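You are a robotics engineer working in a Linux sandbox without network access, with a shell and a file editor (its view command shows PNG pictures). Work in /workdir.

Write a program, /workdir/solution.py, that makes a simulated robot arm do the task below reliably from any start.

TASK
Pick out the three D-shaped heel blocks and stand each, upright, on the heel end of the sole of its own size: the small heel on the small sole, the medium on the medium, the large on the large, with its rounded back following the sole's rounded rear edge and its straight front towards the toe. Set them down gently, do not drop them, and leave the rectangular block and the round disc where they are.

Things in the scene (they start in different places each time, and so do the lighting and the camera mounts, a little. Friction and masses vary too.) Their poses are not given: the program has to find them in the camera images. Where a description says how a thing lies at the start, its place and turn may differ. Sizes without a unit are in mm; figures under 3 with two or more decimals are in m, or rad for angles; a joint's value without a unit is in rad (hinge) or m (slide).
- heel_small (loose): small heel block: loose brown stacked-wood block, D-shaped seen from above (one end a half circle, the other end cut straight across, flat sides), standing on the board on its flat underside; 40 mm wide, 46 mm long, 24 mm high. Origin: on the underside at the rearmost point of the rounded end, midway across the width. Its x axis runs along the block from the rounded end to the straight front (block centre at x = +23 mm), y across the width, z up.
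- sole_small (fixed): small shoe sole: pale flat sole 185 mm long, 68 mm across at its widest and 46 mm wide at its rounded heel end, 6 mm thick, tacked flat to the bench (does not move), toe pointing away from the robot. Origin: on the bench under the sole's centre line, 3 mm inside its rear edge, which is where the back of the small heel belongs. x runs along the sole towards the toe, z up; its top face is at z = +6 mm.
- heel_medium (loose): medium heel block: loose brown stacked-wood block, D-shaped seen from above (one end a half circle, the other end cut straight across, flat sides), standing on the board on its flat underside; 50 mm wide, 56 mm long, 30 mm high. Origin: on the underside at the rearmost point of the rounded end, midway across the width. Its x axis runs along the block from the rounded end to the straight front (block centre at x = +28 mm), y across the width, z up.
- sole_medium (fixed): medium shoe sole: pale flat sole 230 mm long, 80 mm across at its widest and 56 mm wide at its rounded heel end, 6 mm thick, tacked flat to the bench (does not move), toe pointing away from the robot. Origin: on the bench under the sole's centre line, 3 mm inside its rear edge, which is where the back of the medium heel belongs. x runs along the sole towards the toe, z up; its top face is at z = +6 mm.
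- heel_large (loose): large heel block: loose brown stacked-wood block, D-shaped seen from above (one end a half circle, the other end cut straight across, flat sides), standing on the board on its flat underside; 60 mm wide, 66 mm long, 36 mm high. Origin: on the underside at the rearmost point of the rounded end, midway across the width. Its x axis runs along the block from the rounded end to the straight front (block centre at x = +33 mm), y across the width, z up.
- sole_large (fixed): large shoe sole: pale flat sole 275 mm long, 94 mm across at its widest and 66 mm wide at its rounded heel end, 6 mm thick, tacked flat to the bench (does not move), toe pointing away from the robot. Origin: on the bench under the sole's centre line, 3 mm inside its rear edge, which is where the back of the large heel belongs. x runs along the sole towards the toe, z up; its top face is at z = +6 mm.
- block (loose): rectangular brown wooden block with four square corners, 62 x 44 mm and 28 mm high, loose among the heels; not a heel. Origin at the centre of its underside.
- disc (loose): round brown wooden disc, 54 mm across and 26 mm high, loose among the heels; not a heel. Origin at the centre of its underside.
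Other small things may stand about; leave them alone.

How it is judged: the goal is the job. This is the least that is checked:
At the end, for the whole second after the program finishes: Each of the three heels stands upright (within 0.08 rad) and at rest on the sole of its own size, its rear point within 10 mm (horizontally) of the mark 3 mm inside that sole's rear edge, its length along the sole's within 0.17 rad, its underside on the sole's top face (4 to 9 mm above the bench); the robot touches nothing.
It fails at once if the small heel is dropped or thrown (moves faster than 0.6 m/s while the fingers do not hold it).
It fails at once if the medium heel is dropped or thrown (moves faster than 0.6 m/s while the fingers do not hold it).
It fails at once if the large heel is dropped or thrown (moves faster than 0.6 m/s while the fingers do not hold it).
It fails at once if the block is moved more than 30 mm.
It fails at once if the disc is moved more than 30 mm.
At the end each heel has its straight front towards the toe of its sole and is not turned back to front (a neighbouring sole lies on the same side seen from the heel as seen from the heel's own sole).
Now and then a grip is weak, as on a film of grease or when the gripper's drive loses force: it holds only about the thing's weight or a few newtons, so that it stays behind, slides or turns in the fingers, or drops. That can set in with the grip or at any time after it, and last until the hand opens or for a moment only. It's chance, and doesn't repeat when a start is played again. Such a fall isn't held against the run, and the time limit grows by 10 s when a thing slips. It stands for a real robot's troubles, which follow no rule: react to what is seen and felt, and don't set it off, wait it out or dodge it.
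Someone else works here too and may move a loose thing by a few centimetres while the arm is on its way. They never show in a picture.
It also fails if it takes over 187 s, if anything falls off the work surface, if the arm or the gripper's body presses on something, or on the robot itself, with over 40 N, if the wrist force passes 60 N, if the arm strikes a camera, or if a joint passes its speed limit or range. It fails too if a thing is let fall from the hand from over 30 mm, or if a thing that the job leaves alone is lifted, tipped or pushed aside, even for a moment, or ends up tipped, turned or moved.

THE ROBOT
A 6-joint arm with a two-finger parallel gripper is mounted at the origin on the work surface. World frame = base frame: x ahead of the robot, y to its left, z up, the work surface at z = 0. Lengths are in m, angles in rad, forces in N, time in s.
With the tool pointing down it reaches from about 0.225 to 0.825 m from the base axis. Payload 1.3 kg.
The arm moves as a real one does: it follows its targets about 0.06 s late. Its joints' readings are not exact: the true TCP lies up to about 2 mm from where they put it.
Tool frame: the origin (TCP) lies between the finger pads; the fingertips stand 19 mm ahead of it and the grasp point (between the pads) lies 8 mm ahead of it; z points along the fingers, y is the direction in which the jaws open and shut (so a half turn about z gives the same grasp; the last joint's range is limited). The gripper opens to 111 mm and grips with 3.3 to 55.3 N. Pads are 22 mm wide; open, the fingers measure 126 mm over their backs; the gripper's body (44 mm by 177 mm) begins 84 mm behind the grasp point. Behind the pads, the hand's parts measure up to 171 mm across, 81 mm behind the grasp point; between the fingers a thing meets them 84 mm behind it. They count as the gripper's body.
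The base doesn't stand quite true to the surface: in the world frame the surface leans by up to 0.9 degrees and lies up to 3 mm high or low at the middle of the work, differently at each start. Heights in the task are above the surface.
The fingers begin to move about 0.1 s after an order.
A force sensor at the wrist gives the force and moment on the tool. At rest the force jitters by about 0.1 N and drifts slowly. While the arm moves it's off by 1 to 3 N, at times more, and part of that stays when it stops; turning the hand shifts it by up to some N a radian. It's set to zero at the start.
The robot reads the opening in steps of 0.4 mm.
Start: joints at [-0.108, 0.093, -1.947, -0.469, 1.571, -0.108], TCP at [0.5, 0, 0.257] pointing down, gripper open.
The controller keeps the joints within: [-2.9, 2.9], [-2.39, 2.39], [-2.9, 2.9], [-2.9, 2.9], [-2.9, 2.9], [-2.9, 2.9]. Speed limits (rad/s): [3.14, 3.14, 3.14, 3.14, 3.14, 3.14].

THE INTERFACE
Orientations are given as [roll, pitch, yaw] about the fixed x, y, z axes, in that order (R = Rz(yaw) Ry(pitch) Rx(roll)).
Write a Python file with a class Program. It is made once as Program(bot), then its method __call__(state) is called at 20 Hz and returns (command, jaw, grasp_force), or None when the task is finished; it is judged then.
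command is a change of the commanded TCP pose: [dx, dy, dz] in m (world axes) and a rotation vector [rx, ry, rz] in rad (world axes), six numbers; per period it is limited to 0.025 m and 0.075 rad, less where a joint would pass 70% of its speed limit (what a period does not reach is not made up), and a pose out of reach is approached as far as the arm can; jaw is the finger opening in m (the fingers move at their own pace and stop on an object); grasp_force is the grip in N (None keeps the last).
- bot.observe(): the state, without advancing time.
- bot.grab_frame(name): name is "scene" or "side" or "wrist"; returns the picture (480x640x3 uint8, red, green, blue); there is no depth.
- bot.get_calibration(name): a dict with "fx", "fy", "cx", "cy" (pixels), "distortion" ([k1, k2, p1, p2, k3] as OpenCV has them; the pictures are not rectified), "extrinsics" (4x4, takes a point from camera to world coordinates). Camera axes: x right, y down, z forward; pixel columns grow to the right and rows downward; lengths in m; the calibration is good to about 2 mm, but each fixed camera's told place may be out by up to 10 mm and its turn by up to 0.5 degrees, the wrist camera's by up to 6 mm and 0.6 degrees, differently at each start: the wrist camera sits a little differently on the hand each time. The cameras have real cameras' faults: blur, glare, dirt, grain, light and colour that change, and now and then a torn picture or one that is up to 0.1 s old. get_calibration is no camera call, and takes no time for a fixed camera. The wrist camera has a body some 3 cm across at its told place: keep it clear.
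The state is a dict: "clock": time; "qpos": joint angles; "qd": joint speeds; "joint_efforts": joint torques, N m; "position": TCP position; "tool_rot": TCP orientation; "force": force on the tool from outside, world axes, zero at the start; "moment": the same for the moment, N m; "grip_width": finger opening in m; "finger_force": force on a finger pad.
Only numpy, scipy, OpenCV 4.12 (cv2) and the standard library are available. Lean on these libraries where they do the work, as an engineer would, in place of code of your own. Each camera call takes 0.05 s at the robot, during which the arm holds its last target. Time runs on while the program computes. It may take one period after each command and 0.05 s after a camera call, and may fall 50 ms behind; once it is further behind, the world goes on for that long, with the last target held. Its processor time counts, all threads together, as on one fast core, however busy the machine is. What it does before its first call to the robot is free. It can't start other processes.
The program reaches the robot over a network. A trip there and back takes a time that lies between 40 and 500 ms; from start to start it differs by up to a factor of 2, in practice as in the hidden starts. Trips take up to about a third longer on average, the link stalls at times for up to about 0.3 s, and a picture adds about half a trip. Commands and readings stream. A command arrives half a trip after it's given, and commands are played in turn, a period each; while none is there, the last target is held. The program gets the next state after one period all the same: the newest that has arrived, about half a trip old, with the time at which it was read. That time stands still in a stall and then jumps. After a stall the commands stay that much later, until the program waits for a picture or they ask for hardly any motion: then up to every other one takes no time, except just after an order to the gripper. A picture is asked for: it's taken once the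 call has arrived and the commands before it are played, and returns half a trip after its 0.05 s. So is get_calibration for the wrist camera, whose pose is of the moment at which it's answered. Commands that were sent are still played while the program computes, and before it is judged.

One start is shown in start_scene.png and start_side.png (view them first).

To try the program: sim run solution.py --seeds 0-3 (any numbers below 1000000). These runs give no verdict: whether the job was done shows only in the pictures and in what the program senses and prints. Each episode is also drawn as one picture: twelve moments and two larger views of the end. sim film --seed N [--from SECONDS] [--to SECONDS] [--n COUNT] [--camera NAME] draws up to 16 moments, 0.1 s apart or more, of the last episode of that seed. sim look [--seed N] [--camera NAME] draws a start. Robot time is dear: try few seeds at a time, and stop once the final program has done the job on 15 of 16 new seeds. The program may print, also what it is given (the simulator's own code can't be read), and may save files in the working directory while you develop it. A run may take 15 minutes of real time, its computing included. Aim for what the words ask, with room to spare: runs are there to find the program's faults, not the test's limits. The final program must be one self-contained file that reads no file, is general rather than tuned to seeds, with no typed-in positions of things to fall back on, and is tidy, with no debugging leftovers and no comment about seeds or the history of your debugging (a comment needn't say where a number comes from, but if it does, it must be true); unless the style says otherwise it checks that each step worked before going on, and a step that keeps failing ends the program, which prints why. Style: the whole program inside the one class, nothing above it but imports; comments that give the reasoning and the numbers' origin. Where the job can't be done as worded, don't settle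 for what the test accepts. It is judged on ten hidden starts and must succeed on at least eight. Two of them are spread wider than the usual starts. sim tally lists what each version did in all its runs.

View /workdir/start_scene.png

View /workdir/start_side.png

```bash
cd /workdir; ls -la; sim --help; nproc; python3 -V
```

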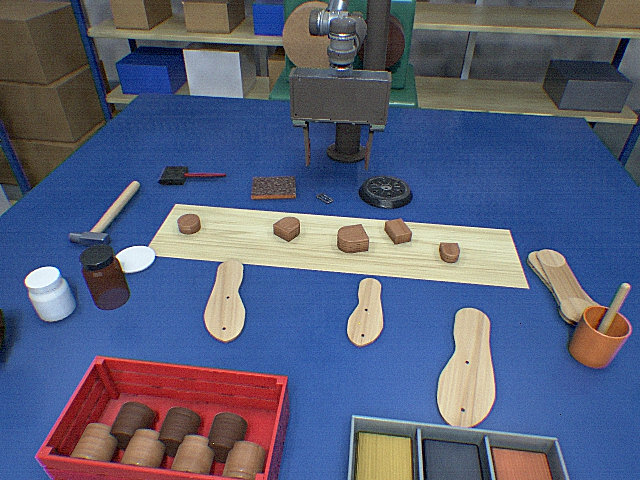

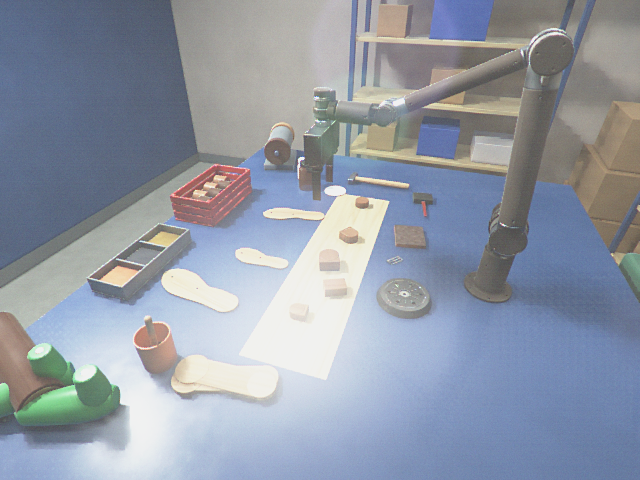

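```text
total 1088
drwxr-xr-x  3 agent agent   4096 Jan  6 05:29 .
drwxr-xr-x 23 root  root    4096 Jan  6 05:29 ..
drwxr-xr-x  2 agent agent   4096 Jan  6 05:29 pics
-rw-r--r--  1 agent agent 636845 Jan  1  1970 start_scene.png
-rw-r--r--  1 agent agent 462503 Jan  1  1970 start_side.png
usage: sim [-h] {run,look,film,tally} ...

positional arguments:
  {run,look,film,tally}

options:
  -h, --help            show this help message and exit
4
Python 3.13.15
```

```bash
cd /workdir; for c in run look film tally; do sim $c --help; done; for s in 1 2 3 4 5 6; do sim look --seed $s; done; sim look --seed 1 --camera wrist; ls pics
```

```text
usage: sim run [-h] [--seeds SEEDS] [--film] program

positional arguments:
  program

options:
  -h, --help     show this help message and exit
  --seeds SEEDS
  --film
usage: sim look [-h] [--seed SEED] [--camera CAMERA]

options:
  -h, --help       show this help message and exit
  --seed SEED
  --camera CAMERA
usage: sim film [-h] [--seed SEED] [--from START] [--to STOP] [--n N]
                [--camera CAMERA]

options:
  -h, --help       show this help message and exit
  --seed SEED
  --from START
  --to STOP
  --n N
  --camera CAMERA
usage: sim tally [-h] [program]

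positional arguments:
  program

options:
  -h, --help  show this help message and exit
picture: /workdir/pics/look_1.png
picture: /workdir/pics/look_2.png
picture: /workdir/pics/look_3.png
picture: /workdir/pics/look_4.png
picture: /workdir/pics/look_5.png
picture: /workdir/pics/look_6.png
picture: /workdir/pics/look_7.png
look_1.png
look_2.png
look_3.png
look_4.png
look_5.png
look_6.png
look_7.png
```

```bash
cd /workdir; python3 -c "
import cv2,numpy as np
im=[cv2.imread(f'pics/look_{i}.png') for i in range(1,8)]
print([i.shape for i in im])
cv2.imwrite('m.png',np.vstack([np.hstack(im[0:2]),np.hstack(im[2:4]),np.hstack(im[4:6])]))"
```

View /workdir/m.png

View /workdir/pics/look_7.png

```text
[(480, 640, 3), (480, 640, 3), (480, 640, 3), (480, 640, 3), (480, 640, 3), (480, 640, 3), (480, 640, 3)]
```

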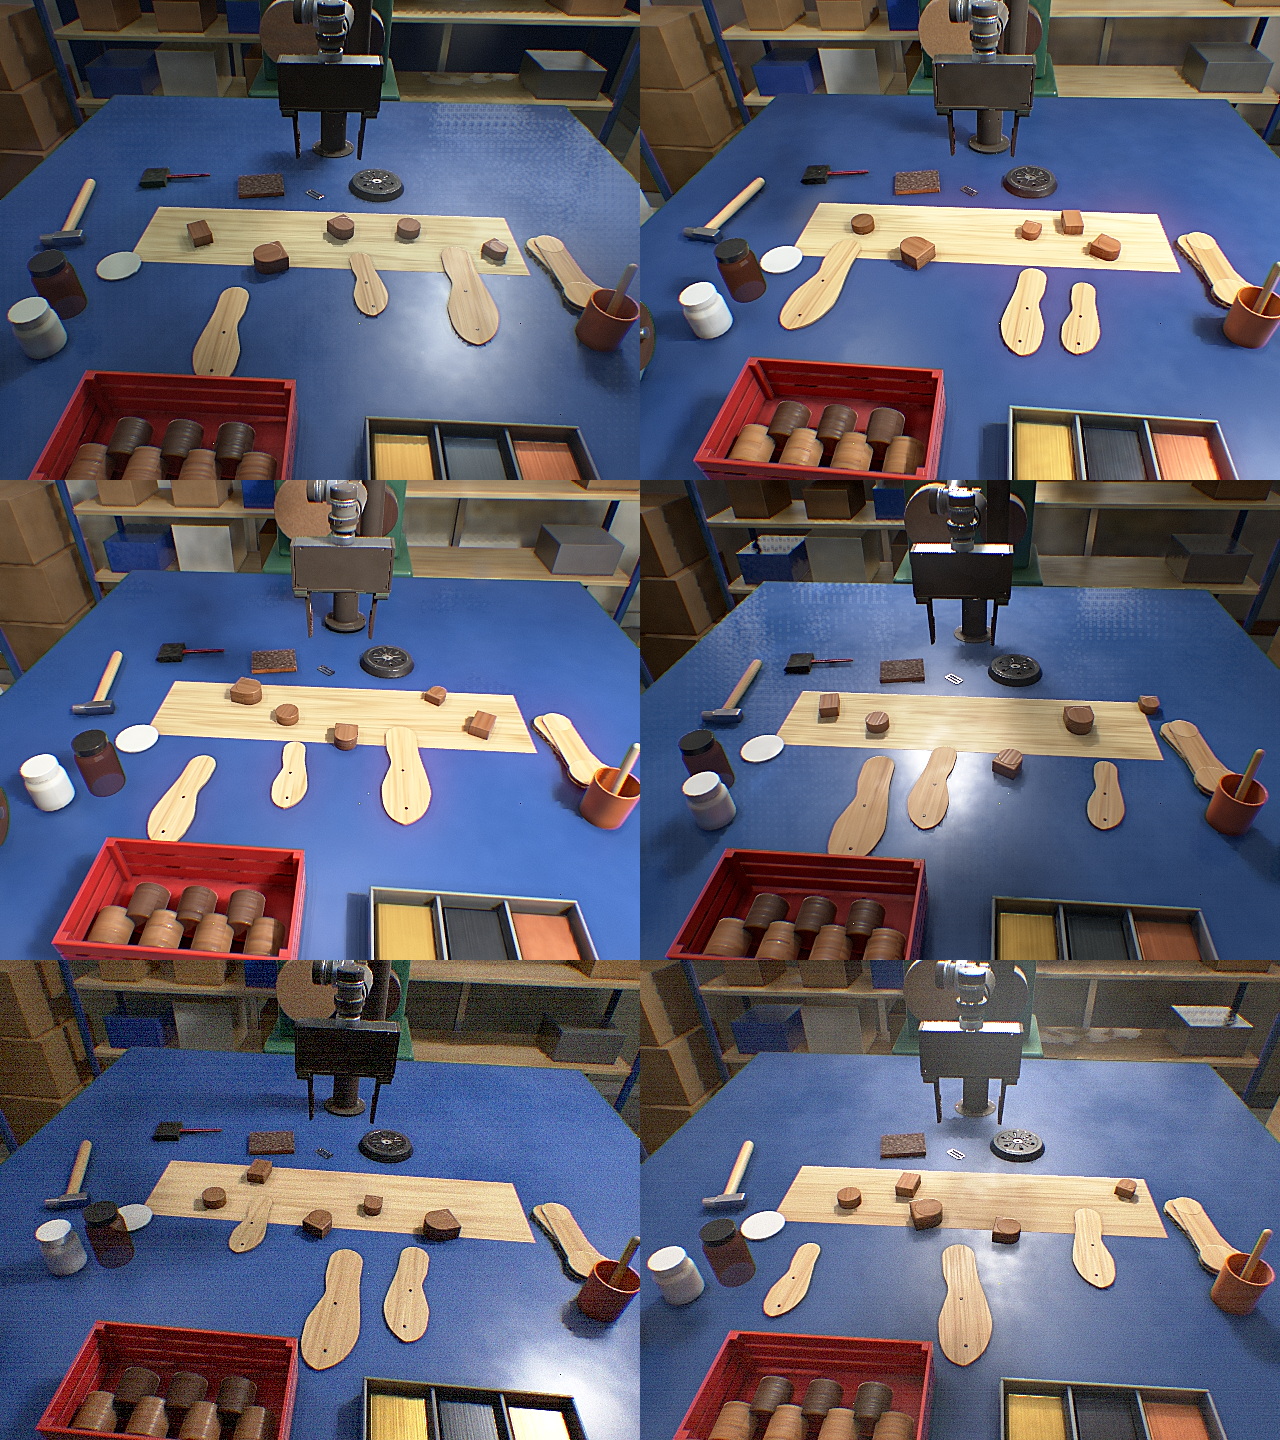

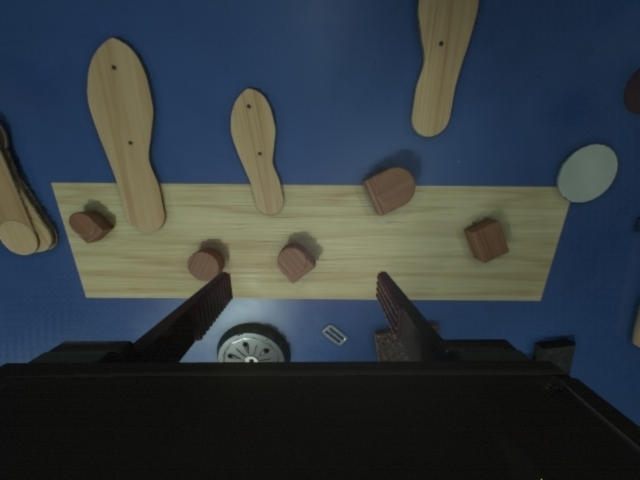

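```bash
cd /workdir; mkdir -p data; cat > probe.py <<'E'
import numpy as np, pickle, time, os
from scipy.spatial.transform import Rotation as Ro
class Program:
    def __init__(s,bot):
        s.bot=bot; s.g=s.run(); s.rec=[]
    def __call__(s,st):
        s.st=st
        return next(s.g,None)
    def snap(s,n):
        im=s.bot.grab_frame(n); c=s.bot.get_calibration(n); st=s.bot.observe()
        s.rec.append((n,im,c,st)); print(n,st['clock'],st['position'],st['qpos'])
        return c
    def go(s,p):
        p=np.array(p); n=int(np.linalg.norm(p-s.p)/0.012)+6
        a=s.p.copy()
        for i in range(1,n+1):
            u=i/n;u=u*u*(3-2*u); q=a+(p-a)*u
            yield (np.r_[q-s.p,0,0,0],0.111,None); s.p=q
        for i in range(6): yield (np.zeros(6),0.111,None)
    def run(s):
        np.set_printoptions(precision=4,suppress=True)
        print(s.st); s.p=np.array(s.st['position'])
        for n in('scene','side','wrist'): print(s.snap(n))
        for p in ([.45,.2,.2],[.45,0,.2],[.45,-.2,.2],[.42,-.15,.1],[.42,.15,.1]):
            yield from s.go(p); s.snap('wrist')
        pickle.dump(s.rec,open('data/p%d.pkl'%len(os.listdir('data')),'wb'))
E
sim run probe.py --seeds 5
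```

```text
seed 5: ran (17.47 s)
  peaks (forces smoothed over 0.04 s; joint_speed as a share of its limit): {'wrist_N': 2.11, 'joint_speed': 0.25}
  printed:
    {'clock': 0.0, 'qpos': array([-0.1033,  0.1039, -1.9539, -0.4595,  1.5761, -0.1076]), 'qd': array([ 0.0055, -0.0349,  0.052 , -0.0671,  0.0026, -0.0011]), 'joint_efforts': array([ -0.1142, -10.6786,   8.0672,  -1.8344,  -0.0728,   0.0155]), 'position': array([0.4962, 0.0036, 0.2474]), 'tool_rot': array([-3.1334,  0.0269,  0.0043]), 'force': array([0., 0., 0.]), 'moment': array([-0.0157, -0.0055, -0.0013]), 'finger_force': 0.0, 'grip_width': 0.111168}
    scene 0.5083 [0.4957 0.0038 0.2465] [-0.1034  0.1046 -1.9548 -0.4583  1.5768 -0.1076]
    {'fx': 461.45333333333326, 'fy': 461.45333333333326, 'cx': 319.5, 'cy': 239.5, 'distortion': array([-0.,  0.,  0.,  0.,  0.]), 'extrinsics': array([[-0.0943,  0.6217, -0.7775,  1.3044],
           [ 0.9951,  0.0811, -0.0559,  0.0197],
           [ 0.0283, -0.779 , -0.6264,  0.6754],
           [ 0.    ,  0.    ,  0.    ,  1.    ]])}
    side 1.2417 [0.4957 0.0038 0.2465] [-0.1033  0.1046 -1.9547 -0.4584  1.5767 -0.1076]
    {'fx': 366.18, 'fy': 366.23, 'cx': 321.49, 'cy': 235.12, 'distortion': array([-0.033 ,  0.0374,  0.0003, -0.0001, -0.013 ]), 'extrinsics': array([[-0.9491, -0.15  ,  0.2768,  0.184 ],
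           [-0.3136,  0.5297, -0.7881,  0.8725],
           [-0.0284, -0.8348, -0.5498,  0.6887],
           [ 0.    ,  0.    ,  0.    ,  1.    ]])}
    wrist 2.4917 [0.496  0.0038 0.247 ] [-0.1033  0.1043 -1.9543 -0.4589  1.5768 -0.1076]
    {'fx': 231.41219110378913, 'fy': 231.54662273476112, 'cx': 322.03838550247116, 'cy': 243.12174629324545, 'distortion': array([0., 0., 0., 0., 0.]), 'extrinsics': array([[ 0.0038, -0.9563, -0.2924,  0.5759],
           [-1.    , -0.0061,  0.0069, -0.008 ],
           [-0.0084,  0.2924, -0.9563,  0.3906],
           [ 0.    ,  0.    ,  0.    ,  1.    ]])}
    wrist 5.2 [0.4533 0.1967 0.2097] [ 0.2996  0.1461 -2.0504 -0.6247  1.5733  0.2999]
    wrist 7.8417 [0.454  0.0001 0.2101] [-0.1219  0.0527 -2.1569 -0.6389  1.5785 -0.1271]
    wrist 10.525 [ 0.4542 -0.2028  0.21  ] [-0.5297  0.1527 -2.0417 -0.6233  1.5747 -0.53  ]
    wrist 12.8167 [ 0.4238 -0.1535  0.1099] [-0.4669  0.2745 -2.3107 -1.0141  1.5708 -0.4672]
    wrist 15.9333 [0.4238 0.1465 0.1101] [ 0.2124  0.2699 -2.3177 -1.0168  1.5716  0.2127]
seed 5 drawn, picture: /workdir/pics/film_1_5.png
1 run
```

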